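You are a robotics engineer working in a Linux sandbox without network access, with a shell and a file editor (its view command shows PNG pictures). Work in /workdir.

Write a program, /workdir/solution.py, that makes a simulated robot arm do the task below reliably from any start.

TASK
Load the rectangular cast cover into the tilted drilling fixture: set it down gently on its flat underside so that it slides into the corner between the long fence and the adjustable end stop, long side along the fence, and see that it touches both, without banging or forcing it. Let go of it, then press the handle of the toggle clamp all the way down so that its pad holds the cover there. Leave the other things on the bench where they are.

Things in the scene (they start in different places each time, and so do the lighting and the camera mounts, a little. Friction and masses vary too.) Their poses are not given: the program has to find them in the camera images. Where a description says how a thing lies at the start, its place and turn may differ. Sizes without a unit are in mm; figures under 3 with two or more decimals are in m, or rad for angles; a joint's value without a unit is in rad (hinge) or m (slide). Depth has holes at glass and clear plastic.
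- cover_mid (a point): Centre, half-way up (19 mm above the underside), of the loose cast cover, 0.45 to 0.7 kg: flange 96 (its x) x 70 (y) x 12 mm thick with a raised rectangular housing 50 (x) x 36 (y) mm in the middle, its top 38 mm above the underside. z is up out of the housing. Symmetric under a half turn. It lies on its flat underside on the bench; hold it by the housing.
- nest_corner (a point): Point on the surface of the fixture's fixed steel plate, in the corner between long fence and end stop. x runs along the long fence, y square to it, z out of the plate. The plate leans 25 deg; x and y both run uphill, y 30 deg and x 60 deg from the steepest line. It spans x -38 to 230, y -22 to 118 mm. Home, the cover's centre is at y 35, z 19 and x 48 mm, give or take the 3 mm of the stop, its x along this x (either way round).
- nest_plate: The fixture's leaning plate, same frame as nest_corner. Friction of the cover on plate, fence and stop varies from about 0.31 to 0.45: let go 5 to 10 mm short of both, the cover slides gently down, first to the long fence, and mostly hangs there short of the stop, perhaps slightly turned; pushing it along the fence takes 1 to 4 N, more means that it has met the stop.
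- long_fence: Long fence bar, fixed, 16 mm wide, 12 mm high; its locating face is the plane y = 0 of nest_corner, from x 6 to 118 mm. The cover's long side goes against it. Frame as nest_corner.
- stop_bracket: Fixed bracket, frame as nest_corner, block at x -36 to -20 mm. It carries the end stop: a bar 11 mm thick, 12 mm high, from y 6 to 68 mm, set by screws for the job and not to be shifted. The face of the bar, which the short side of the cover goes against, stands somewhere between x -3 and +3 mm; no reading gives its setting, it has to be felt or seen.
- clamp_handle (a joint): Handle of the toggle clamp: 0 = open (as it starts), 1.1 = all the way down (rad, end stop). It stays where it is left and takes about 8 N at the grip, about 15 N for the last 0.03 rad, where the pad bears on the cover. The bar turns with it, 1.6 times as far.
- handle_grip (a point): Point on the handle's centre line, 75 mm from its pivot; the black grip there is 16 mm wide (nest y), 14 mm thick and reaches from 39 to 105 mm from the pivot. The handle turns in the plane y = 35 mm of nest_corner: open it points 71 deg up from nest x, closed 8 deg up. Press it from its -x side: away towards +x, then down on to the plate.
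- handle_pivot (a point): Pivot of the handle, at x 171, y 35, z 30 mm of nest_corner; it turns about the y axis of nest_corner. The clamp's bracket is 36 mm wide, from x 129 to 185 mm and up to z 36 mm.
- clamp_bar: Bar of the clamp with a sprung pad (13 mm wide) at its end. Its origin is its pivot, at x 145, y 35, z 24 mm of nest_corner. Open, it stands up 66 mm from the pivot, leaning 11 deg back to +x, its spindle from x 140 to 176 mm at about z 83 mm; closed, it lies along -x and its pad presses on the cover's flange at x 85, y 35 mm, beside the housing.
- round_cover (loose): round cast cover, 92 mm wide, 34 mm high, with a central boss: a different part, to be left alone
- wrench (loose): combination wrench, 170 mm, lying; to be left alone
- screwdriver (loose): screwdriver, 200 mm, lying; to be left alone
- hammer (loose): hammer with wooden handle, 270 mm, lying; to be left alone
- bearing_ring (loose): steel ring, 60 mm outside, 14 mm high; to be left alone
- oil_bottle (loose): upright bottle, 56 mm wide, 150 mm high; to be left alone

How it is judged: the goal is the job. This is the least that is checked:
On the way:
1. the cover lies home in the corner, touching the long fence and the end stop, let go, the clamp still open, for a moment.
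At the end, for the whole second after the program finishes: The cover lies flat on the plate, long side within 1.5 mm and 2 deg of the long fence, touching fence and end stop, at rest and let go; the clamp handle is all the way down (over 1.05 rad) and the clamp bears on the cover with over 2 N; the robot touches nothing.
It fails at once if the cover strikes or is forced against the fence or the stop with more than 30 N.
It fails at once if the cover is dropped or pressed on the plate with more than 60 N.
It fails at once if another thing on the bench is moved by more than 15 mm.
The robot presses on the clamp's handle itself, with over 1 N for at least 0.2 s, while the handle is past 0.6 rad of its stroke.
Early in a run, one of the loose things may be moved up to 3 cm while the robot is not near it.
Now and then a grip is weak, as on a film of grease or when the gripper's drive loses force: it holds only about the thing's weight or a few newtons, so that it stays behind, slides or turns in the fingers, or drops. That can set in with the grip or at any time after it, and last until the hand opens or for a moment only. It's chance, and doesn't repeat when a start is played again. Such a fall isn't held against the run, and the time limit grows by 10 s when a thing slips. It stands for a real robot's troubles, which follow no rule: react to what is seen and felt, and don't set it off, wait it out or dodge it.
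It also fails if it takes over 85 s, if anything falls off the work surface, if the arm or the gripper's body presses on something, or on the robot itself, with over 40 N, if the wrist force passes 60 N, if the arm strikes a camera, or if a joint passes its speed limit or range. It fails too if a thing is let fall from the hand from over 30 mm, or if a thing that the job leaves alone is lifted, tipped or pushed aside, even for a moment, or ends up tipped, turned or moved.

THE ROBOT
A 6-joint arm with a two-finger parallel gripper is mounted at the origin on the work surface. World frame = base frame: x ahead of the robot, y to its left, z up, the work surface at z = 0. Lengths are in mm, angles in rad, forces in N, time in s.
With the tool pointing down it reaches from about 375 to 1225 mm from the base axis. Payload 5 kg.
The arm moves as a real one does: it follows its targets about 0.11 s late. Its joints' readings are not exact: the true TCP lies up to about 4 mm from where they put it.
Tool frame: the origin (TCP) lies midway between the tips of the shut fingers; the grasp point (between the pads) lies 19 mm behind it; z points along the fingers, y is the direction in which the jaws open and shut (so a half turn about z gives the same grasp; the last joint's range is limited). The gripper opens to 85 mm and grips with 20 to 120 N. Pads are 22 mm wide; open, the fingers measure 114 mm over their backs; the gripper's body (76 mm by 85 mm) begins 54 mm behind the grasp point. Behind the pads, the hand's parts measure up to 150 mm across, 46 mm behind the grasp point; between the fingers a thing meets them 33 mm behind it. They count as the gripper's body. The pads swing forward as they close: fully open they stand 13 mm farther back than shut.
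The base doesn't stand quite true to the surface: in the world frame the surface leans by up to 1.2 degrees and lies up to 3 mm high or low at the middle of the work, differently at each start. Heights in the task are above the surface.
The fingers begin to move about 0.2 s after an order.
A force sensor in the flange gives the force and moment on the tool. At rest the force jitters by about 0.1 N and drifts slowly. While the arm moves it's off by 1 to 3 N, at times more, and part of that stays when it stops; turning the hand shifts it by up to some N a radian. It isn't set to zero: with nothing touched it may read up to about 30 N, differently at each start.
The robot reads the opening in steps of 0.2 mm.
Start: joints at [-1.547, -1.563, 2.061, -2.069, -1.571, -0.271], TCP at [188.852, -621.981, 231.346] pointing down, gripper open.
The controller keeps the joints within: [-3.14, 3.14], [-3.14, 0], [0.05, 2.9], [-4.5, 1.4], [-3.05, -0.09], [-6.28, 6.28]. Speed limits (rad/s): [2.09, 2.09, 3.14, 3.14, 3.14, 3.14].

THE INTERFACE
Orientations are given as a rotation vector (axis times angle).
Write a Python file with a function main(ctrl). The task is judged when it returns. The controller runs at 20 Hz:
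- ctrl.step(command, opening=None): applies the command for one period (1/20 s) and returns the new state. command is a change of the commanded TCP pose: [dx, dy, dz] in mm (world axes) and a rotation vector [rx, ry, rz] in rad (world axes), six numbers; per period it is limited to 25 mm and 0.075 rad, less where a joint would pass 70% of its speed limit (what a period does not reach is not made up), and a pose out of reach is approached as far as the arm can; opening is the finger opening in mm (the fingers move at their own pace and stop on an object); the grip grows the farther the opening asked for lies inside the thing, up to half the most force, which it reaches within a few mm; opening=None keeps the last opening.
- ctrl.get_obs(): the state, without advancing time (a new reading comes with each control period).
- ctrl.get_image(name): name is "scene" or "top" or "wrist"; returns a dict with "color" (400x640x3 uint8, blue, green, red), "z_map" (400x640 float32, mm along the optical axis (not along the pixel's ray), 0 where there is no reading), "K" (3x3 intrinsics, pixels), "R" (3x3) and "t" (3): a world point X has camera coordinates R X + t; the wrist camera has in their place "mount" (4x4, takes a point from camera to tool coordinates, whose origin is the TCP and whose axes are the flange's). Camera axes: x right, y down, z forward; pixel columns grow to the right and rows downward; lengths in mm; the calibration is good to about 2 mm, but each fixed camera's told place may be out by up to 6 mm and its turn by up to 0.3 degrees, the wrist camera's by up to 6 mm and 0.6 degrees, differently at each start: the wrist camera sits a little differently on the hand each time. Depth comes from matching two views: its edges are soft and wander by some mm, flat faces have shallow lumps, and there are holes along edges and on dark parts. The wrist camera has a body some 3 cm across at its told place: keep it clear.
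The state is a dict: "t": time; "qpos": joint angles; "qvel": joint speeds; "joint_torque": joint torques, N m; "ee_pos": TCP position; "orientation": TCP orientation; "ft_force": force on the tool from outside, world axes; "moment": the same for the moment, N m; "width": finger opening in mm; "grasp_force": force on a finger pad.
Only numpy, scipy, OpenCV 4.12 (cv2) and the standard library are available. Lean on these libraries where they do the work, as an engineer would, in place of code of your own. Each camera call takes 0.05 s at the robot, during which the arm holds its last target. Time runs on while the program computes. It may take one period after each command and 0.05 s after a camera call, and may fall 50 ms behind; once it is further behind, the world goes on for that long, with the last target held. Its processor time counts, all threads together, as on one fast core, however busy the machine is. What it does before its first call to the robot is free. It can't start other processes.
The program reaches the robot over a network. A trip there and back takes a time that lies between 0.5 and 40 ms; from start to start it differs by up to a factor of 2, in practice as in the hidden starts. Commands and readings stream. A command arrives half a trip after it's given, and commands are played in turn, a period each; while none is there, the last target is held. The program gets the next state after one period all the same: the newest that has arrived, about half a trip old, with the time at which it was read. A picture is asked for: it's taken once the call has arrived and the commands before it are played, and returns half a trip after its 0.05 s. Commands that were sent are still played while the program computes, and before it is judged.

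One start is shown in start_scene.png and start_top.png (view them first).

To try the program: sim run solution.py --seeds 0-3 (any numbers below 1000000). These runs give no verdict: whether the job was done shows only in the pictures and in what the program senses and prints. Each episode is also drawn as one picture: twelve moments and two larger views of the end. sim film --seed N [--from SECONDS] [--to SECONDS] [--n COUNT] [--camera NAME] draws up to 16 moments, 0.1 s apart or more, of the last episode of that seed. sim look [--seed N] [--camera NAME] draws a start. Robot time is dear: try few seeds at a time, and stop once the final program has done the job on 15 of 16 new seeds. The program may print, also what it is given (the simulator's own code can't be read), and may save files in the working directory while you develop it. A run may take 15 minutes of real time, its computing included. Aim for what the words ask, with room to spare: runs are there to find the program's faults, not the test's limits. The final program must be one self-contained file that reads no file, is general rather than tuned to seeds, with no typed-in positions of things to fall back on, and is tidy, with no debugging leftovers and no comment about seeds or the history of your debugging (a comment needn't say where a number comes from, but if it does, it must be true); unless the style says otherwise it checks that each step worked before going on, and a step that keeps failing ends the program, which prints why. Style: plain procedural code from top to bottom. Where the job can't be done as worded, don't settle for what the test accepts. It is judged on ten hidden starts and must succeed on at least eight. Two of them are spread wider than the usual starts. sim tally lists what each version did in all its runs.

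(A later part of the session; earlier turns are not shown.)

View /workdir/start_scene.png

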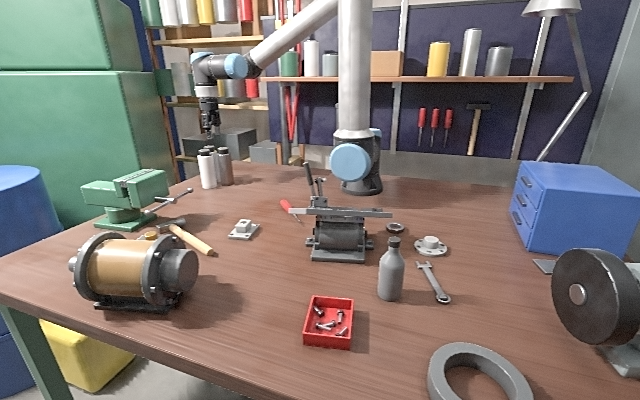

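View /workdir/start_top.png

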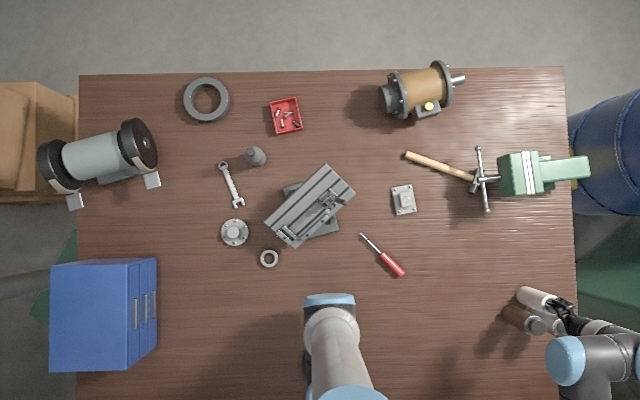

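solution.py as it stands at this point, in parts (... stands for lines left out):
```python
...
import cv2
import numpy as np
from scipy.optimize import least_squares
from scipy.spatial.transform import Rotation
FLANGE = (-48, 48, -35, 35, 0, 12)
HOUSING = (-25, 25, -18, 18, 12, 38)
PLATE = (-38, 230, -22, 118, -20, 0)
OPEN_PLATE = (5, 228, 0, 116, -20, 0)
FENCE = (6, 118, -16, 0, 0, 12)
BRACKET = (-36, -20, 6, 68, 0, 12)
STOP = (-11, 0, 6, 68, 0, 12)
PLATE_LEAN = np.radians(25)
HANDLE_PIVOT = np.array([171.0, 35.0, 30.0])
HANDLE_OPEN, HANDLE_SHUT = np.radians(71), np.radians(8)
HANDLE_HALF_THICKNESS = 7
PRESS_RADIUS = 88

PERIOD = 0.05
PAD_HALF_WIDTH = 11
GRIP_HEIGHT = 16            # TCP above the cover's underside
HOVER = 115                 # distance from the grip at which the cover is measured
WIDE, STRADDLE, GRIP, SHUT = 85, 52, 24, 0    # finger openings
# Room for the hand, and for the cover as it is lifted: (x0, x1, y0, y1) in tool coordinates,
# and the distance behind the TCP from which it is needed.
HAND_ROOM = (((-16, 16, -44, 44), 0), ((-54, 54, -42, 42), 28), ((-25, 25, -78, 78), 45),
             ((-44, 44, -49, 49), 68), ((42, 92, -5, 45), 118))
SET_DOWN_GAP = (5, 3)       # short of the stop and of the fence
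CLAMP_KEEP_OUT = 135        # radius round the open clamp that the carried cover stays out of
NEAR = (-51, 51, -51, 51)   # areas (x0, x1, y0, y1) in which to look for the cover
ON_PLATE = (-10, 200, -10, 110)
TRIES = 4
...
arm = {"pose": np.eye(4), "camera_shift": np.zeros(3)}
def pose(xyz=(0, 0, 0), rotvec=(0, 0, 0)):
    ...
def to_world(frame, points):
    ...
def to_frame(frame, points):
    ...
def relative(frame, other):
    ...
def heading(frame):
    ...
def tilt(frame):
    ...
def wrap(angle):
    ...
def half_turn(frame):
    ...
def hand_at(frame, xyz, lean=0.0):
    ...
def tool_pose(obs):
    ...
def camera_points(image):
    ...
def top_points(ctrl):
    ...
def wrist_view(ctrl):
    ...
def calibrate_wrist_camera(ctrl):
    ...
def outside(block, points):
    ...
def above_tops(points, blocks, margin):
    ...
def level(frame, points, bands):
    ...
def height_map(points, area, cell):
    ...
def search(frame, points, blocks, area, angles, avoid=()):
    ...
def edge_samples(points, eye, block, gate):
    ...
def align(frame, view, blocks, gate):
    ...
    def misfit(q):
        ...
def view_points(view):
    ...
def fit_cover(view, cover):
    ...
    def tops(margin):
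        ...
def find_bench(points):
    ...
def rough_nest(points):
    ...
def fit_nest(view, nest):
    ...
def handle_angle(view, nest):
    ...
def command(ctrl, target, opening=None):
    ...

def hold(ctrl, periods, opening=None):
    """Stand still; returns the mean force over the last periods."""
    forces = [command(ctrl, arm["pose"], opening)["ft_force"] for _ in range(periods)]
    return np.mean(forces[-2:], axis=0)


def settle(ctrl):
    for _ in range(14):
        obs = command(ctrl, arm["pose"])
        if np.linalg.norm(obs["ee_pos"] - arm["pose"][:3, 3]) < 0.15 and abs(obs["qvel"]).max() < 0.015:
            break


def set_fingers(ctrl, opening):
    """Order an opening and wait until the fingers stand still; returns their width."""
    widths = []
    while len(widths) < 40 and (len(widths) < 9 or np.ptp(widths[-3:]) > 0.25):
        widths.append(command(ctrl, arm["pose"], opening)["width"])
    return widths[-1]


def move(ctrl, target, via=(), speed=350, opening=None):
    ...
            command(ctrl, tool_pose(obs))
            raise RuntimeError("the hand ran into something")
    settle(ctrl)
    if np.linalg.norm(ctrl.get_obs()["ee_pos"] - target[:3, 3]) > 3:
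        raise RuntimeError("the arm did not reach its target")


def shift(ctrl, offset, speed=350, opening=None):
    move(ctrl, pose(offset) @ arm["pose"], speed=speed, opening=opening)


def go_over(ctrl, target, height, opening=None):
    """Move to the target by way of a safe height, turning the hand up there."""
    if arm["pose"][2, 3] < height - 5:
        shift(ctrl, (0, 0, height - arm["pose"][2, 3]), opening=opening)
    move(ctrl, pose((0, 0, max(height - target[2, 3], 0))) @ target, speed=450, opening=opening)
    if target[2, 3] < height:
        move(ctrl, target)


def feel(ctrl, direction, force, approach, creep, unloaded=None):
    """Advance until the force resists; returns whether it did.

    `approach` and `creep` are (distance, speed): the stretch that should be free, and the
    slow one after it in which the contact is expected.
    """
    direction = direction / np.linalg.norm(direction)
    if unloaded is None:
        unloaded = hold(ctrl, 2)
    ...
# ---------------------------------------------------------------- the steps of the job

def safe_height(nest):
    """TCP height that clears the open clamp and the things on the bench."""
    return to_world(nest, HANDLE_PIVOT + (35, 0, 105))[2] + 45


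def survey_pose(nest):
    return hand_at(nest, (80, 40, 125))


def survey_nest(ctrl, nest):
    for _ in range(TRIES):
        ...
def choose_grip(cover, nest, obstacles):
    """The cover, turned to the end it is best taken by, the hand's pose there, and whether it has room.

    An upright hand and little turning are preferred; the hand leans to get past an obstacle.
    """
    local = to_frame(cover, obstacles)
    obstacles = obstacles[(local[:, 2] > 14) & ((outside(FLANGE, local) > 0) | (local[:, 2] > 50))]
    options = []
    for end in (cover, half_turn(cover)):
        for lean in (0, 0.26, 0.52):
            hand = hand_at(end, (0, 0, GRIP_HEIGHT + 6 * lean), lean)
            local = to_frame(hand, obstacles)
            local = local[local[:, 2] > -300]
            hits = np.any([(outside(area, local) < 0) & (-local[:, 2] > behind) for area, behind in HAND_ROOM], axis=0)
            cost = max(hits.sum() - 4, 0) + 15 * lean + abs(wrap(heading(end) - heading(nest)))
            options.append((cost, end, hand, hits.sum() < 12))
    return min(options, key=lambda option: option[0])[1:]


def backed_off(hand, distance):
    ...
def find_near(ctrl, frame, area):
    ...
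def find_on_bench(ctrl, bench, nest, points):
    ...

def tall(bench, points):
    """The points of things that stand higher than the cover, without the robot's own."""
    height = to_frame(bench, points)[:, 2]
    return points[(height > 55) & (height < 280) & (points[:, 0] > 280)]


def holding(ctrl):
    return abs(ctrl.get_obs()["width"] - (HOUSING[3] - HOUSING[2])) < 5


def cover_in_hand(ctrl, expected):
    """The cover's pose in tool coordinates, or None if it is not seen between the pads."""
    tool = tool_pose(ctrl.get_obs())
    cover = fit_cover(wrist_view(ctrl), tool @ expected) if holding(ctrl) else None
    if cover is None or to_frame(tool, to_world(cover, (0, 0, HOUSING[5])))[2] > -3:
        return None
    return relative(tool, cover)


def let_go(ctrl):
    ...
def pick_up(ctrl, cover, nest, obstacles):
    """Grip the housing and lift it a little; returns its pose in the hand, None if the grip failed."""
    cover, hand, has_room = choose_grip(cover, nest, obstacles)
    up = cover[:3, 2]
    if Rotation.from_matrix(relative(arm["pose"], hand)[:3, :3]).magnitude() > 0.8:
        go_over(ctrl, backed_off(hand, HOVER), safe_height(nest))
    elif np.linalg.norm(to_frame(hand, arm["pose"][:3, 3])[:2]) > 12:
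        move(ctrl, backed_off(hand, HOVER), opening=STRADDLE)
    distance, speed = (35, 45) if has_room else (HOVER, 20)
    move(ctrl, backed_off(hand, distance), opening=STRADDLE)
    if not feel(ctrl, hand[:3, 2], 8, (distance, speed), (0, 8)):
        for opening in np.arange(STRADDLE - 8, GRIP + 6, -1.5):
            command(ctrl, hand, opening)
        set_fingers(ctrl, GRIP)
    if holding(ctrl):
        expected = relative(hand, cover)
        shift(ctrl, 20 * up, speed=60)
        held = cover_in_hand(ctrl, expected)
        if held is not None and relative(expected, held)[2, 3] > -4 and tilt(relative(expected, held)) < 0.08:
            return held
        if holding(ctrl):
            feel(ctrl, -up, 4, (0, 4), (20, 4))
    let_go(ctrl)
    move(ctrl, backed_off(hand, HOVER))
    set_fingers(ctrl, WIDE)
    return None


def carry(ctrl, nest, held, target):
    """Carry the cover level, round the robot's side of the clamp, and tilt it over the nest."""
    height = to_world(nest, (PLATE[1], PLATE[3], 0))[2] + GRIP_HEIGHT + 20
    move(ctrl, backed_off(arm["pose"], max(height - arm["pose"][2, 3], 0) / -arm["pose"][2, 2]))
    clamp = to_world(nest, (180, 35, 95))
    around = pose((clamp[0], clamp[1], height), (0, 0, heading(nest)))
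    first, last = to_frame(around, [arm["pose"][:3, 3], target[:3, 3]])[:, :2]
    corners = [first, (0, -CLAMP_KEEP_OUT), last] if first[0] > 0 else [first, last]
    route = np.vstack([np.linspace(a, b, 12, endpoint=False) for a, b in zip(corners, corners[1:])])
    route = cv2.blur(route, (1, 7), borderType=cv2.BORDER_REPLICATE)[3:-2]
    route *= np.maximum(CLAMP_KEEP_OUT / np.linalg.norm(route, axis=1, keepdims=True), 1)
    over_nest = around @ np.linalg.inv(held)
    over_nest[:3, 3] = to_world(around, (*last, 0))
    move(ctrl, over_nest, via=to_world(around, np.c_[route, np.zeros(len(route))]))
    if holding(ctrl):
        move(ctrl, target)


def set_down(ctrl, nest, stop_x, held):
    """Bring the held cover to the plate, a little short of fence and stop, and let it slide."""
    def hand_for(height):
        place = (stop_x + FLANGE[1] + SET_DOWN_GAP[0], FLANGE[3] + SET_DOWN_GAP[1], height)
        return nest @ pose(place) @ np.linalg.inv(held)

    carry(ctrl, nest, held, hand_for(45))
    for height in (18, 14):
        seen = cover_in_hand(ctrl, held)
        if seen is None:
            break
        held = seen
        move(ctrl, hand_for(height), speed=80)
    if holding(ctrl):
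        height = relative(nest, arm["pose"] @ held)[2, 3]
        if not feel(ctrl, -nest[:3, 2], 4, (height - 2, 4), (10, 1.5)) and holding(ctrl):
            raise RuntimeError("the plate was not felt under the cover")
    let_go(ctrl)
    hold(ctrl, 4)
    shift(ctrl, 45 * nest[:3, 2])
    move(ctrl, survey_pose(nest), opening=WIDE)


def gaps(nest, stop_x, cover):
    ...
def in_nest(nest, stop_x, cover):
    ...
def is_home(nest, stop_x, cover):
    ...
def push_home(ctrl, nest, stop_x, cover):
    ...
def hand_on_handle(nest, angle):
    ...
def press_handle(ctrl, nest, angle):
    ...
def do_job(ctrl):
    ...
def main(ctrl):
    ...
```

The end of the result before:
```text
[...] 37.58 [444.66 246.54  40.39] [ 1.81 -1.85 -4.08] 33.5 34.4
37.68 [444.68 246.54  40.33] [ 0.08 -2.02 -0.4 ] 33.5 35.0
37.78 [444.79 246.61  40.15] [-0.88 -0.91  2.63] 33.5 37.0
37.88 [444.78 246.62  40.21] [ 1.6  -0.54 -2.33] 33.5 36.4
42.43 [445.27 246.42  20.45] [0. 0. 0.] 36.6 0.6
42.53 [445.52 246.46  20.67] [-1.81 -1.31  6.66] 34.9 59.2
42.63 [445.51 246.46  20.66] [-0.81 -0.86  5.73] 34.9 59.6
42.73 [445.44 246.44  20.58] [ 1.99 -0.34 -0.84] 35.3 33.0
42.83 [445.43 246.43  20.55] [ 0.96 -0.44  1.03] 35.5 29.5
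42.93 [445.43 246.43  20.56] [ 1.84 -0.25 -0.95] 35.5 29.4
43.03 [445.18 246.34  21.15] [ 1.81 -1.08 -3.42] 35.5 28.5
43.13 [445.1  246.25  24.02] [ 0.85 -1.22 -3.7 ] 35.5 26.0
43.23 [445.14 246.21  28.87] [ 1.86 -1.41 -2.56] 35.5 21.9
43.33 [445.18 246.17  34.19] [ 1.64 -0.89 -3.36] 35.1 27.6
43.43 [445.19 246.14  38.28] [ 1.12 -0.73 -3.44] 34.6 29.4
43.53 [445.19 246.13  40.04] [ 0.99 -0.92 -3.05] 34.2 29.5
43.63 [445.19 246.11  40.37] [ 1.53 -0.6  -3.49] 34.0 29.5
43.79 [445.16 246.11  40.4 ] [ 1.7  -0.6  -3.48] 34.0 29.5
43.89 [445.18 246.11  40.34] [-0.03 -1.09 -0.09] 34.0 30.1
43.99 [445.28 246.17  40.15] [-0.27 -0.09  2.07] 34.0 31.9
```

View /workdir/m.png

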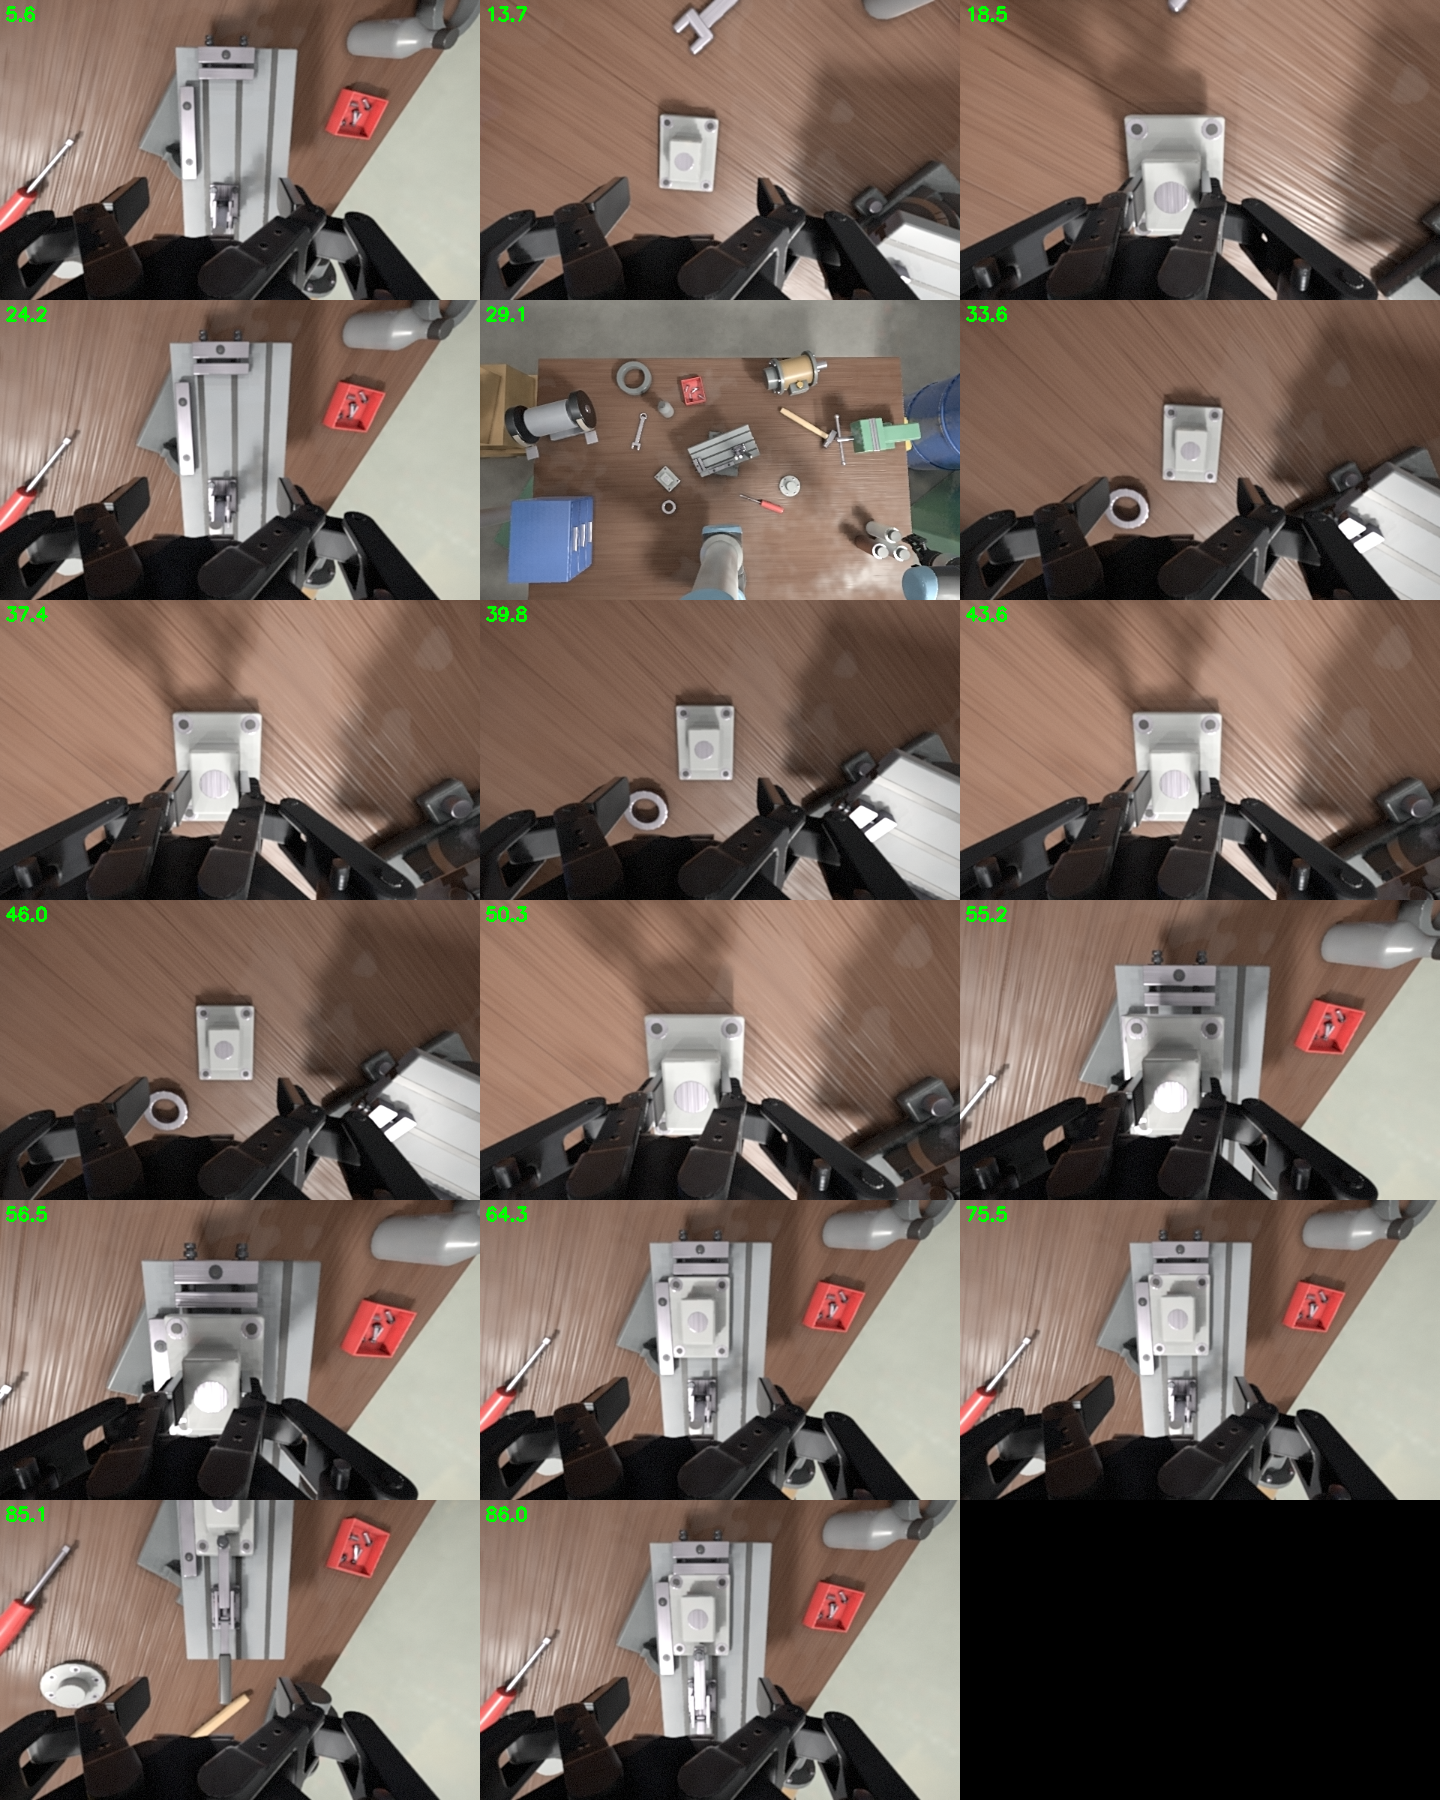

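```bash
cd /workdir; python3 - <<'E'
s=open('solution.py').read()
def rep(a,b):
    global s
    assert s.count(a)==1,a
    s=s.replace(a,b)
def between(a,b,new):
    global s
    i=s.index(a);j=s.index(b,i);s=s[:i]+new+s[j:]
between("def settle(","def set_fingers(",'''def settle(ctrl):
    """Wait until the arm stands still; returns its pose."""
    places = []
    while len(places) < 14 and (len(places) < 3 or np.linalg.norm(places[-1] - places[-2]) > 0.12):
        obs = command(ctrl, arm["pose"])
        places.append(obs["ee_pos"])
    return tool_pose(obs)


''')
between("def move(","def shift(",'''def glide(ctrl, target, via, speed, opening):
    """Command a smooth motion to the target by way of the via points."""
    start = arm["pose"]
    path = np.array([start[:3, 3], *via, target[:3, 3]])
    along = np.r_[0, np.cumsum(np.linalg.norm(np.diff(path, axis=0), axis=1))]
    # Turn the short way round, unless that would wind the last joint up.
    spin = wrap(heading(target) - heading(start))
    swing = wrap(np.arctan2(path[-1, 1], path[-1, 0]) - np.arctan2(path[0, 1], path[0, 0]))
    last_joint = ctrl.get_obs()["qpos"][5] + swing - spin
    if not -5.7 < last_joint < 2.3:
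        spin += 2 * np.pi * np.sign(last_joint)
    lean = Rotation.from_matrix((pose(rotvec=(0, 0, -spin)) @ target)[:3, :3] @ start[:3, :3].T).as_rotvec()
    duration = max(np.pi / 2 * along[-1] / speed, np.pi / 2 * np.hypot(spin, 1.5 * np.linalg.norm(lean)) / 1.3,
                   np.sqrt(along[-1] / 300), 0.2)
    forces = [ctrl.get_obs()["ft_force"]]
    for s in (1 - np.cos(np.linspace(0, np.pi, int(duration / PERIOD) + 2)[1:])) / 2:
        step = pose(rotvec=(0, 0, s * spin)) @ pose(rotvec=s * lean) @ start
        step[:3, 3] = [np.interp(s * along[-1], along, path[:, i]) for i in range(3)]
        obs = command(ctrl, step, opening)
        forces = forces[-6:] + [obs["ft_force"]]
        if np.linalg.norm(forces[-1] - forces[0]) > 25:
            command(ctrl, tool_pose(obs))
            raise RuntimeError("the hand ran into something")


def move(ctrl, target, via=(), speed=350, opening=None):
    """Move through free space and come to rest, making up for what the joints' speed limits cut off."""
    for _ in range(TRIES):
        glide(ctrl, target, via, speed, opening)
        reached = settle(ctrl)
        miss = relative(target, reached)
        sag = 1.2 if holding(ctrl) else 0
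        if np.linalg.norm(miss[:3, 3]) < 0.6 + sag and turn_size(miss) < 0.004:
            return
        arm["pose"], via, speed = reached, (), min(speed, 100)
    raise RuntimeError("the arm does not reach its target")


''')
rep("def wrap(",'''def turn_size(frame):
    return Rotation.from_matrix(frame[:3, :3]).magnitude()


def wrap(''')
rep('Rotation.from_matrix(relative(arm["pose"], hand)[:3, :3]).magnitude()','turn_size(relative(arm["pose"], hand))')
h=s[s.index("def holding("):s.index("def cover_in_hand(")];rep(h,"");rep("def glide(",h+"def glide(")
rep("""            cost = max(hits.sum() - 4, 0) + 15 * lean + abs(wrap(heading(end) - heading(nest)))
""","""            cramped = max(WRIST_RADIUS - np.linalg.norm(backed_off(hand, WRIST + HOVER)[:2, 3]), 0)
            cost = max(hits.sum() - 4, 0) + cramped + 15 * lean + abs(wrap(heading(end) - heading(nest)))
""")
rep("GRIP_HEIGHT = 16 ","WRIST = 290                 # from the TCP back to the wrist joints\nWRIST_RADIUS = 260          # how near to the base axis the wrist may come\nGRIP_HEIGHT = 16 ")
rep("""    over_nest = around @ np.linalg.inv(held)
    over_nest[:3, 3] = to_world(around, (*last, 0))
    move(ctrl, over_nest, via=to_world(around, np.c_[route, np.zeros(len(route))]))
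""","""    route = to_world(around, np.c_[route, np.zeros(len(route))])
    over_nest = around @ np.linalg.inv(held)
    over_nest[:3, 3] = to_world(around, (*last, 0))
    if np.linalg.norm(route[:, :2], axis=1).min() - WRIST * np.sin(tilt(held)) > WRIST_RADIUS + 30:
        move(ctrl, over_nest, via=route, speed=300)
    else:    # no room between fixture and robot: over the clamp instead
        over_nest[2, 3] = safe_height(nest)
        go_over(ctrl, over_nest, safe_height(nest))
""")
open('solution.py','w').write(s)
E
cat solution.py dbg_tail.py > dbg.py
for x in "4.7 3" "5.3 7" "5.9 8" "7.0 10"; do set -- $x; (cat dbg.py; echo "DELAY=$1"; cat drop_tail.py) > drop$2.py; sim run drop$2.py --seeds $2 | cut -c1-130 | grep -v "feel False"; done
```

```text
seed 3: ran (42.87 s, 0.44 s of it while the program computed)
  peaks (forces smoothed over 0.04 s; joint_speed as a share of its limit): {'wrist_N': 11.81, 'joint_speed': 0.7}
  printed:
      6.1 survey_nest [423.18 114.28  77.15] rot[ 22.93 -12.75 -60.09] | 0.8960838397127739 
      6.2 choose_grip 0 | 72 | True 
      9.8 find_near [ 450.14 -344.22   -5.07] rot[   0.94    0.22 -104.69] 
      9.9 choose_grip 0 | 75 | True 
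     14.1 cover_in_hand [ 0.4  -0.36 16.8 ] rot[ 179.82   -0.03 -179.13] 
    DROPPED at 17.9167 [451.01  87.72 208.48]
     19.1 cover_in_hand None 
     21.2 find_near None 
    The cover is lost: searching the bench.
     26.5 choose_grip 0 | 48 | True 
     31.8 find_near None 
     31.9 choose_grip 30 | 156 | True 
     37.1 find_near None 
     37.2 choose_grip 0 | 84 | True 
     41.5 find_near None 
    Stopped: the cover was not found lying upright on the bench
    /workdir/d/r_2507358440.pkl [ 0.37 -1.72  3.68]
seed 3 drawn, picture: /workdir/pics/film_39_3.png
1 run
seed 7: ran (42.82 s, 0.47 s of it while the program computed)
  peaks (forces smoothed over 0.04 s; joint_speed as a share of its limit): {'wrist_N': 8.76, 'joint_speed': 0.65}
  printed:
      5.8 survey_nest [452.54  60.64  82.87] rot[ 22.91 -12.1  -71.97] | -0.18362390815769083 
      5.9 choose_grip 15 | 144 | True 
      9.8 find_near [ 438.08 -491.92   -6.01] rot[  0.93  -0.42 -31.65] 
      9.9 choose_grip 15 | 148 | True 
     14.2 cover_in_hand [ 4.7   0.75 17.8 ] rot[-179.93  -14.88  179.67] 
    DROPPED at 18.6333 [472.67  29.14 211.5 ]
     19.6 cover_in_hand None 
     21.8 find_near None 
    The cover is lost: searching the bench.
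     26.9 choose_grip 0 | 60 | True 
     31.9 find_near None 
     32.0 choose_grip 30 | 119 | True 
     37.2 find_near None 
     37.3 choose_grip 30 | 131 | False 
     41.5 find_near None 
    Stopped: the cover was not found lying upright on the bench
    /workdir/d/r_2547954652.pkl [1.05 0.53 2.14]
seed 7 drawn, picture: /workdir/pics/film_40_7.png
1 run
seed 8: ran (45.17 s, 0.12 s of it while the program computed)
  peaks (forces smoothed over 0.04 s; joint_speed as a share of its limit): {'wrist_N': 27.17, 'joint_speed': 0.55}
  printed:
      6.3 survey_nest [502.6  160.85  81.75] rot[ 22.01 -12.17 -52.89] | -0.3591443873890382 
      6.3 choose_grip 0 | 96 | True 
      9.6 find_near [495.28 383.09   1.1 ] rot[  0.04  -0.26 -79.5 ] 
      9.6 choose_grip 0 | 100 | True 
     13.9 cover_in_hand [ 0.12  0.22 16.95] rot[-179.9    -0.15 -179.4 ] 
     17.6 cover_in_hand [ 0.13  0.23 16.94] rot[-179.93   -0.18 -179.22] 
     18.4 cover_in_hand [ 0.15  0.11 16.92] rot[-179.95   -0.18 -179.15] 
    DROPPED at 18.9 [546.68 141.18 134.36]
     19.4 feel True trav -0.3 of 12.0 peak 44.6 |F| 46.7 last [ 6.1  5.6 44.6 25.8 23.7 25.3 21.7 19.  18.5]
     21.5 find_near  GAPS [-0.82 -0.45 -0.06] 0.15deg tilt 0.1
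     25.6 feel True trav 8.5 of 5.1 peak 6.8 |F| 7.2 last [1.1 2.9 4.1 5.  5.9 6.8 4.1 3.3 2.6]
     31.1 feel True trav 6.0 of 2.7 peak 7.7 |F| 7.9 last [3.9 5.2 5.9 6.7 7.4 7.7 5.8 4.9 4.2]
     33.1 find_near  GAPS [-0.67 -0.4  -0.05] 0.04deg tilt 0.1
     41.4 feel True trav 10.4 of 7.0 peak 19.5 |F| 20.0 last [ 6.4  8.8 12.  15.3 18.5 19.5  5.6 -2.2 -3.2]
     42.9 handle_angle 0.13082082409267232 
     43.9 find_near  GAPS [-0.71 -0.32 -0.06] 0.09deg tilt 0.1
    Done: the cover is home and clamped.
    /workdir/d/r_2594209688.pkl [2.05 0.72 2.75]
seed 8 drawn, picture: /workdir/pics/film_41_8.png
1 run
seed 10: ran (73.69 s, 0.19 s of it while the program computed)
  peaks (forces smoothed over 0.04 s; joint_speed as a share of its limit): {'wrist_N': 25.54, 'joint_speed': 0.54}
  printed:
      5.8 survey_nest [518.25 -32.81  84.47] rot[ 21.06 -11.82 -74.32] | 0.8763622628355802 
      5.8 choose_grip 0 | 168 | True 
      9.6 find_near [ 371.99 -407.24    3.7 ] rot[ -0.28   0.92 -12.43] 
      9.6 choose_grip 0 | 168 | True 
     13.9 cover_in_hand [-0.53 -0.31 17.43] rot[ 179.72   -0.09 -179.53] 
     17.4 cover_in_hand None 
     19.9 find_near None 
    The cover is lost: searching the bench.
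    DROPPED at 19.9667 [524.82 -84.42 229.13]
     24.8 choose_grip 0 | 168 | True 
     28.7 find_near [ 370.18 -406.76    3.65] rot[ -0.18   0.91 -11.95] 
     28.8 choose_grip 0 | 168 | True 
     32.5 cover_in_hand [-0.69  0.01 16.78] rot[ 179.93   -0.01 -179.6 ] 
     41.1 cover_in_hand [-0.67 -0.21 16.79] rot[ 179.91   -0.06 -179.68] 
     41.9 cover_in_hand [-0.72 -0.19 16.79] rot[ 179.87   -0.08 -179.55] 
     47.5 feel True trav 14.3 of 12.0 peak 16.6 |F| 17.8 last [-0.2 -0.1  0.   1.1 10.1 15.  16.6 16.6 16.3]
     49.6 find_near  GAPS [ 3.43 -0.18  0.05] -0.25deg tilt 0.2
     53.2 feel True trav 7.2 of 5.3 peak 6.1 |F| 6.7 last [0.6 0.6 3.1 4.3 5.4 6.1 4.3 3.6 2.8]
     59.2 feel True trav 10.2 of 6.9 peak 8.0 |F| 8.1 last [4.2 4.9 6.  6.7 7.7 8.  5.7 4.2 3.9]
     61.1 find_near  GAPS [-0.38 -0.2   0.03] -0.05deg tilt 0.1
     69.9 feel True trav 11.7 of 7.0 peak 18.5 |F| 19.1 last [ 7.1  7.7 11.1 14.3 17.4 18.5  4.5 -2.  -3. ]
     71.4 handle_angle 0.13226888171110668 
     72.4 find_near  GAPS [-0.19 -0.18  0.06] 0.50deg tilt 0.1
    Done: the cover is home and clamped.
    /workdir/d/r_2675831635.pkl [ 4.17  2.27 -2.72]
seed 10 drawn, picture: /workdir/pics/film_42_10.png
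1 run
```

```bash
cd /workdir; python3 - <<'E'
import pickle,cv2,numpy as np
from solution import *
np.set_printoptions(precision=2,suppress=True,linewidth=170)
rows=[]
for f in ('d/r_2507358440.pkl','d/r_2547954652.pkl'):
    G=pickle.load(open(f,'rb'));V=G['views']
    i=[k for k,v in enumerate(V) if v[0]=='top'][1]
    rows.append(np.hstack([V[i-1][1]['color'],cv2.resize(V[i][1]['color'][120:320,160:480],(640,400))]))
    V=np.array([abs(o['qvel'])/[2.09,2.09,3.14,3.14,3.14,3.14] for p,o in G['log']]);i,j=np.unravel_index(V.argmax(),V.shape);print(G['log'][i][1]['t'],j,G['log'][i][1]['ee_pos'])
cv2.imwrite('m.png',np.vstack(rows))
G=pickle.load(open('d/r_2675831635.pkl','rb'))
L=[x for x in G['log'] if 12.8<x[1]['t']<15]
for p,o in L[::2]: print(round(o['t'],2),o['ee_pos'],o['ft_force']-L[0][1]['ft_force'],round(o['width'],1),round(o['grasp_force'],1))
L=[x for x in G['log'] if 32.5<x[1]['t']<41.2]
for p,o in L[::8]: print(round(o['t'],2),o['ee_pos'],o['qpos'])
G=pickle.load(open('d/r_2594209688.pkl','rb'))
L=[x for x in G['log'] if 18.4<x[1]['t']<19.9]
for p,o in L: print(round(o['t'],2),to_frame(G['nest'][0],o['ee_pos']),(o['ft_force']-L[0][1]['ft_force'])@G['nest'][0][:3,:3],round(o['width'],1),round(o['grasp_force'],1))
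E
sim film --seed 3 --from 17.6 --to 19.1 --n 12 --camera scene
```

View /workdir/m.png

```text
28.6667 0 [323.14   9.28 302.36]
29.05 0 [348.19 -22.64 306.11]
12.81 [ 372.36 -407.38   19.91] [0. 0. 0.] 34.9 59.0
12.91 [ 372.36 -407.38   19.91] [ 0.14 -0.07 -0.01] 34.9 59.0
13.01 [ 372.36 -407.38   19.91] [ 0.02  0.04 -0.1 ] 34.9 59.0
13.11 [ 372.36 -407.38   19.92] [ 0.44 -0.71 -1.72] 34.9 59.1
13.21 [ 372.17 -406.98   20.33] [  0.18  -1.87 -12.16] 34.9 60.2
13.31 [ 372.13 -406.77   23.08] [  0.48  -1.75 -12.96] 34.9 60.2
13.41 [ 372.22 -406.81   27.9 ] [  0.45  -1.85 -12.48] 34.9 60.2
13.51 [ 372.34 -406.88   33.22] [  0.35  -1.65 -12.  ] 34.9 60.2
13.61 [ 372.45 -406.94   37.34] [  0.41  -2.13 -11.97] 34.9 60.2
13.71 [ 372.49 -406.97   39.12] [  0.31  -2.33 -12.36] 34.9 59.7
13.81 [ 372.47 -406.91   39.41] [  0.39  -2.01 -12.47] 34.9 59.2
13.96 [ 372.39 -406.76   40.09] [  0.36  -2.06 -13.52] 34.9 57.0
14.06 [ 372.39 -406.55   47.18] [ -0.62  -1.7  -13.98] 34.0 55.2
14.16 [ 372.83 -406.84   64.98] [ 0.42 -2.41 -9.7 ] 24.2 0.0
14.26 [ 373.44 -407.13   91.59] [ 0.49 -1.65 -9.14] 24.0 0.0
14.36 [ 374.13 -407.38  123.18] [-0.16 -1.57 -7.5 ] 24.0 0.0
14.46 [ 374.77 -407.52  155.  ] [ 0.7  -2.97 -8.01] 24.0 0.0
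14.56 [ 375.26 -407.54  182.19] [-0.12 -0.86 -6.39] 24.0 0.0
14.66 [ 375.57 -407.49  200.56] [ 0.56 -1.76 -6.41] 24.0 0.0
14.76 [ 375.63 -407.37  207.97] [ 0.46 -1.71 -7.11] 24.0 0.0
14.86 [ 375.51 -407.1   209.08] [ 0.91 -1.66 -8.16] 24.0 0.0
14.96 [ 375.46 -406.98  209.13] [ 0.64 -1.74 -8.13] 24.0 0.0
32.58 [ 370.61 -406.42   39.41] [-1.15 -1.46  2.4  -2.5  -1.59  2.21]
32.98 [ 371.77 -406.58  106.66] [-1.14 -1.58  2.35 -2.33 -1.59  2.21]
33.38 [ 373.6  -407.01  205.17] [-1.14 -1.71  2.24 -2.1  -1.59  2.21]
33.77 [ 373.47 -406.17  208.67] [-1.14 -1.71  2.24 -2.09 -1.59  2.21]
34.17 [ 375.23 -400.2   208.66] [-1.13 -1.72  2.25 -2.09 -1.59  2.14]
34.58 [ 379.3  -386.44  208.67] [-1.11 -1.73  2.26 -2.09 -1.59  1.98]
34.98 [ 385.5  -365.42  208.67] [-1.08 -1.75  2.28 -2.09 -1.59  1.74]
35.38 [ 393.6  -337.97  208.67] [-1.04 -1.78  2.3  -2.09 -1.58  1.43]
35.77 [ 403.27 -305.2   208.67] [-0.99 -1.81  2.32 -2.09 -1.58  1.06]
36.17 [ 414.18 -268.4   208.67] [-0.93 -1.84  2.34 -2.08 -1.58  0.65]
36.58 [ 427.59 -229.68  208.68] [-0.86 -1.85  2.35 -2.08 -1.57  0.22]
36.98 [ 424.08 -188.35  208.68] [-0.8  -1.9   2.38 -2.06 -1.57 -0.24]
37.38 [ 428.76 -147.38  208.68] [-0.73 -1.92  2.39 -2.04 -1.57 -0.68]
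37.77 [ 444.44 -111.71  208.68] [-0.64 -1.91  2.39 -2.05 -1.57 -1.07]
38.17 [466.74 -84.43 208.69] [-0.56 -1.88  2.36 -2.06 -1.57 -1.42]
38.58 [491.1  -67.74 208.68] [-0.5  -1.83  2.33 -2.07 -1.57 -1.74]
38.98 [514.76 -66.31 208.68] [-0.47 -1.78  2.3  -2.09 -1.57 -2.  ]
39.38 [531.19 -65.58 208.71] [-0.45 -1.75  2.27 -2.09 -1.57 -2.19]
39.77 [539.6  -65.21 208.66] [-0.45 -1.73  2.26 -2.1  -1.57 -2.28]
40.17 [540.98 -65.28 207.96] [-0.45 -1.73  2.26 -2.11 -1.57 -2.3 ]
40.58 [541.18 -65.31 182.39] [-0.48 -1.78  2.43 -2.46 -1.51 -2.35]
40.98 [540.47 -65.02 164.46] [-0.51 -1.78  2.55 -2.74 -1.45 -2.38]
18.45 [52.26 37.26 34.44] [0. 0. 0.] 34.9 60.5
18.5 [52.28 37.3  33.95] [-0.15 -0.01  0.33] 34.9 60.5
18.55 [52.3  37.34 33.1 ] [ 0.11 -0.1   0.25] 34.9 60.5
18.6 [52.3  37.35 32.12] [-0.15  0.05 -0.4 ] 34.9 60.5
18.65 [52.27 37.33 31.32] [-0.03 -0.39 -0.53] 34.9 60.5
18.7 [52.25 37.32 30.87] [-0.17 -0.4  -0.67] 34.9 60.5
18.75 [52.25 37.33 30.68] [-0.41 -0.43 -0.27] 34.9 60.5
18.8 [52.26 37.34 30.61] [-0.49 -0.38 -0.11] 34.9 60.5
18.85 [52.27 37.36 30.6 ] [-0.56 -0.51 -0.03] 34.9 60.5
18.9 [52.43 37.53 30.69] [ 0.78 -0.28  4.27] 38.6 0.6
18.95 [52.54 37.6  30.75] [-0.34  2.2   4.81] 39.1 0.0
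19.0 [52.67 37.81 30.78] [ 0.44 -2.45  6.76] 39.1 2.1
19.05 [52.66 37.74 30.64] [ 0.78 -0.14  6.04] 39.1 0.9
19.1 [52.66 37.74 30.63] [0.82 0.   5.59] 39.1 0.9
19.15 [52.68 37.67 30.69] [ -8.48 -11.99  44.53] 34.2 58.6
19.2 [52.67 37.71 30.85] [-3.04 -6.95 25.75] 34.0 57.6
19.25 [52.67 37.71 30.87] [-2.53 -6.22 23.65] 34.0 57.8
19.3 [52.67 37.71 30.86] [-2.82 -6.53 25.24] 34.0 58.0
19.35 [52.67 37.7  30.89] [-2.03 -5.71 21.67] 34.0 58.0
19.4 [52.67 37.7  30.91] [-1.41 -4.72 18.97] 34.0 58.3
19.45 [52.67 37.69 30.92] [-1.21 -4.64 18.49] 34.0 58.3
19.5 [52.67 37.69 30.92] [-1.29 -4.69 18.36] 34.0 58.4
19.55 [52.68 37.69 30.91] [-1.18 -4.63 18.2 ] 34.0 58.4
19.6 [52.68 37.69 30.91] [-1.3  -4.7  18.41] 34.0 58.4
19.65 [52.68 37.69 30.91] [-1.33 -4.86 18.54] 34.0 58.4
19.7 [52.59 37.71 30.83] [0.43 1.9  5.38] 40.0 0.0
19.75 [52.69 37.86 30.86] [0.67 1.58 5.32] 47.3 0.0
19.8 [52.73 37.9  30.87] [0.83 1.69 5.14] 51.7 0.0
19.85 [52.73 37.91 30.87] [0.76 1.77 5.1 ] 51.9 0.0
picture: /workdir/pics/part_2_3.png
```

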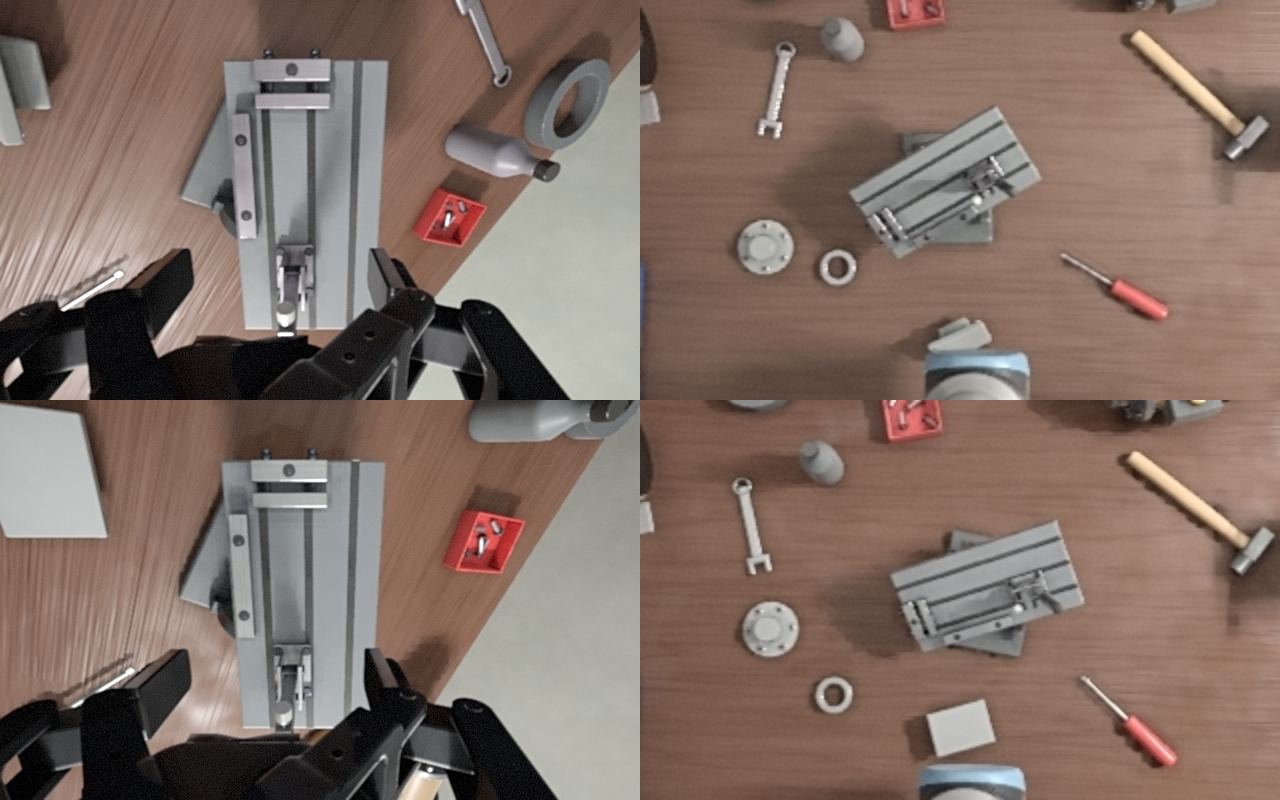

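```bash
cd /workdir; python3 - <<'E'
s=open('solution.py').read()
def rep(a,b):
    global s
    assert s.count(a)==1,a
    s=s.replace(a,b)
def between(a,b,new):
    global s
    i=s.index(a);j=s.index(b,i);s=s[:i]+new+s[j:]
rep("if not -5.7 < last_joint < 2.3:","if abs(spin) > 0.8 and not -5.7 < last_joint < 1.0:")
rep("pose(rotvec=s * lean) @ start","pose(rotvec=(s ** 3 if len(via) else s) * lean) @ start")
rep('"""Command a smooth motion to the target by way of the via points."""','"""Command a smooth motion to the target; given via points, the hand tilts only towards the end."""')
between("def go_over(","def feel(",'''def go_over(ctrl, target, height, opening=None):
    """Move to the target by way of an arc round the base at a safe height, turning the hand up there."""
    if arm["pose"][2, 3] < height - 5:
        shift(ctrl, (0, 0, height - arm["pose"][2, 3]), opening=opening)
    above = pose((0, 0, max(height - target[2, 3], 0))) @ target
    ends = [(np.hypot(x, y), np.arctan2(y, x), z) for x, y, z in (arm["pose"][:3, 3], above[:3, 3])]
    radius, bearing, z = np.linspace(*ends, 16)[1:-1].T
    move(ctrl, above, np.c_[radius * np.cos(bearing), radius * np.sin(bearing), z], 430, opening)
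    if target[2, 3] < height:
        move(ctrl, target)


''')
rep("def survey_pose(",'''def carry_height(nest):
    """TCP height at which the held cover clears everything but the open clamp."""
    return to_world(nest, (PLATE[1], PLATE[3], 0))[2] + GRIP_HEIGHT + 20


def survey_pose(''')
rep("Grip the housing and lift it a little; returns","Grip the housing and lift the cover; returns")
rep("""< 0.08:
            return held
        if holding(ctrl):
            feel(""","""< 0.08:
            move(ctrl, backed_off(arm["pose"], max(carry_height(nest) - arm["pose"][2, 3], 0) / -hand[2, 2]))
            if holding(ctrl):
                return held
        elif holding(ctrl):
            feel(""")
between("def carry(","def set_down(",'''def carry(ctrl, nest, target):
    """Carry the cover round the robot's side of the clamp and down to the target over the nest."""
    start = arm["pose"]
    around = pose((*to_world(nest, (180, 35, 95))[:2], start[2, 3]), (0, 0, heading(nest)))
    first, last = to_frame(around, [start[:3, 3], target[:3, 3]])[:, :2]
    corners = [first, (0, -CLAMP_KEEP_OUT), last] if first[0] > 0 else [first, last]
    route = np.vstack([np.linspace(a, b, 12, endpoint=False) for a, b in zip(corners, corners[1:])])
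    route = cv2.blur(route, (1, 7), borderType=cv2.BORDER_REPLICATE)[3:-2]
    route *= np.maximum(CLAMP_KEEP_OUT / np.linalg.norm(route, axis=1, keepdims=True), 1)
    heights = np.minimum(start[2, 3], target[2, 3] + 0.6 * np.linalg.norm(route - last, axis=1))
    route = to_world(around, np.c_[route, heights - start[2, 3]])
    if np.linalg.norm(route[:, :2], axis=1).min() - WRIST * np.sin(tilt(start)) > WRIST_RADIUS + 50:
        move(ctrl, target, route, 300)
    else:    # no room between fixture and robot: over the clamp instead
        go_over(ctrl, target, safe_height(nest) + 20)


''')
rep("carry(ctrl, nest, held, hand_for(45))","carry(ctrl, nest, hand_for(36))")
rep("(10, 1.5))","(10, 1.2))")
open('solution.py','w').write(s)
E
cat solution.py dbg_tail.py > dbg.py
for x in "4.7 3" "5.0 7" "4.3 11" "4.4 13"; do set -- $x; (cat dbg.py; echo "DELAY=$1"; cat drop_tail.py) > drop$2.py; sim run drop$2.py --seeds $2 | cut -c1-130 | grep -v "feel False"; done
```

```text
seed 3: ran (61.57 s, 0.08 s of it while the program computed)
  peaks (forces smoothed over 0.04 s; joint_speed as a share of its limit): {'wrist_N': 27.1, 'joint_speed': 0.45}
  printed:
      6.1 survey_nest [423.18 114.28  77.15] rot[ 22.93 -12.75 -60.09] | 0.8961602064796994 
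      6.2 choose_grip 0 | 72 | True 
      9.9 find_near [ 450.02 -344.2    -5.06] rot[   0.83    0.32 -104.54] 
      9.9 choose_grip 0 | 75 | True 
     14.2 cover_in_hand [ 0.28 -0.26 16.81] rot[ 179.98    0.14 -179.36] 
    DROPPED at 17.95 [453.9   87.77 151.08]
     18.2 cover_in_hand None 
     20.6 feel True trav 6.7 of 34.0 peak 8.2 |F| 8.5 last [8.2 7.2 5.4 4.7 4.3 4.1 3.6 3.  2.9]
     22.7 find_near  GAPS [ -0.46 -17.02   7.79] -0.31deg tilt 12.8
     22.7 choose_grip 0 | 120 | True 
     27.2 cover_in_hand [ 0.03 -0.76 16.67] rot[ 179.71    0.08 -179.66] 
     28.9 cover_in_hand [ 0.13 -0.48 16.65] rot[ 179.7     0.11 -179.08] 
     29.6 cover_in_hand [ 0.02 -0.47 16.64] rot[ 179.69    0.14 -179.13] 
     35.6 feel True trav 14.3 of 12.0 peak 15.7 |F| 16.8 last [-0.3  0.9  2.2  3.4  5.6 12.7 15.2 15.7 15.6]
     37.8 find_near  GAPS [ 3.72 -0.22  0.05] -0.09deg tilt 0.1
     41.4 feel True trav 7.1 of 5.3 peak 6.6 |F| 7.2 last [0.1 1.7 3.3 4.8 5.9 6.6 4.3 3.1 2.1]
     47.3 feel True trav 10.4 of 7.2 peak 8.0 |F| 8.1 last [4.2 5.3 5.9 6.9 7.6 8.  6.  4.7 3.9]
     49.3 find_near  GAPS [-0.63 -0.27  0.04] 0.22deg tilt 0.1
     57.8 feel True trav 11.1 of 7.0 peak 20.2 |F| 20.8 last [ 6.1  7.2 11.1 14.7 18.5 20.2  5.9 -1.4 -2.9]
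     59.3 handle_angle 0.1306873602737072 
     60.3 find_near  GAPS [-0.44 -0.29  0.07] 0.15deg tilt 0.1
    Done: the cover is home and clamped.
    /workdir/d/r_2826997837.pkl [ 0.37 -1.72  3.68]
seed 3 drawn, picture: /workdir/pics/film_43_3.png
1 run
seed 7: stopped at 43.28 s: the force at the wrist passed 60 N (43.28 s, 0.33 s of it while the program computed)
  peaks (forces smoothed over 0.04 s; joint_speed as a share of its limit): {'wrist_N': 75.67, 'joint_speed': 0.47}
  printed:
      5.8 survey_nest [452.54  60.64  82.87] rot[ 22.91 -12.1  -71.97] | -0.1836368214093505 
      5.9 choose_grip 15 | 144 | True 
     10.0 find_near [ 438.09 -491.95   -6.03] rot[  0.82  -0.41 -31.65] 
     10.0 choose_grip 15 | 148 | True 
     14.3 cover_in_hand [ 4.84  0.91 17.77] rot[-179.83  -15.    179.59] 
    DROPPED at 18.4333 [476.51  28.21 325.2 ]
     19.6 cover_in_hand None 
     21.8 find_near None 
    The cover is lost: searching the bench.
     26.9 choose_grip 0 | 84 | True 
     32.6 find_near None 
     32.7 choose_grip 30 | 119 | True 
     38.3 find_near None 
     38.4 choose_grip 30 | -96 | False 
    /workdir/d/r_2863078628.pkl [1.05 0.53 2.14]
seed 7 drawn, picture: /workdir/pics/film_44_7.png
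1 run
seed 11: ran (42.32 s, 0.53 s of it while the program computed)
  peaks (forces smoothed over 0.04 s; joint_speed as a share of its limit): {'wrist_N': 10.39, 'joint_speed': 0.42}
  printed:
      5.7 survey_nest [614.7   19.07  79.37] rot[ 22.95 -12.88 -79.03] | -2.4065255515604336 
      5.8 choose_grip 0 | 72 | True 
     10.1 find_near [343.87 460.69  -6.11] rot[   1.25   -0.32 -106.37] 
     10.1 choose_grip 0 | 74 | True 
     14.4 cover_in_hand [ 0.31  0.06 16.33] rot[-179.87    0.13 -179.05] 
    DROPPED at 17.8333 [588.71  62.51 187.37]
     18.7 cover_in_hand None 
     20.8 find_near None 
    The cover is lost: searching the bench.
     25.7 choose_grip 0 | 84 | True 
     30.3 find_near None 
     30.5 choose_grip 30 | 168 | False 
     35.0 find_near None 
     35.1 choose_grip 30 | 12 | False 
     41.0 find_near None 
    Stopped: the cover was not found lying upright on the bench
    /workdir/d/r_2901969402.pkl [ 5.56 -2.88 -1.49]
seed 11 drawn, picture: /workdir/pics/film_45_11.png
1 run
seed 13: ran (37.83 s, 0.33 s of it while the program computed)
  peaks (forces smoothed over 0.04 s; joint_speed as a share of its limit): {'wrist_N': 60.1, 'joint_speed': 0.62}
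  printed:
      5.9 survey_nest [574.76 173.3   83.18] rot[ 21.86 -11.45 -70.75] | -2.54979863113253 
      6.0 choose_grip 0 | -168 | True 
     10.1 find_near [ 541.93 -393.82   -0.03] rot[0.47 0.99 9.08] 
     10.1 choose_grip 0 | -171 | True 
     14.4 cover_in_hand [-1.06  0.41 16.73] rot[-179.85   -0.   -179.68] 
    DROPPED at 17.925 [512.09  98.46 207.09]
     19.0 cover_in_hand None 
     21.1 find_near None 
    The cover is lost: searching the bench.
     26.1 choose_grip 0 | 108 | True 
     31.9 find_near None 
     32.0 choose_grip 30 | -84 | False 
    Stopped: the hand ran into something
    /workdir/d/r_2944857162.pkl [ 1.05 -4.18  3.33]
seed 13 drawn, picture: /workdir/pics/film_46_13.png
1 run
```

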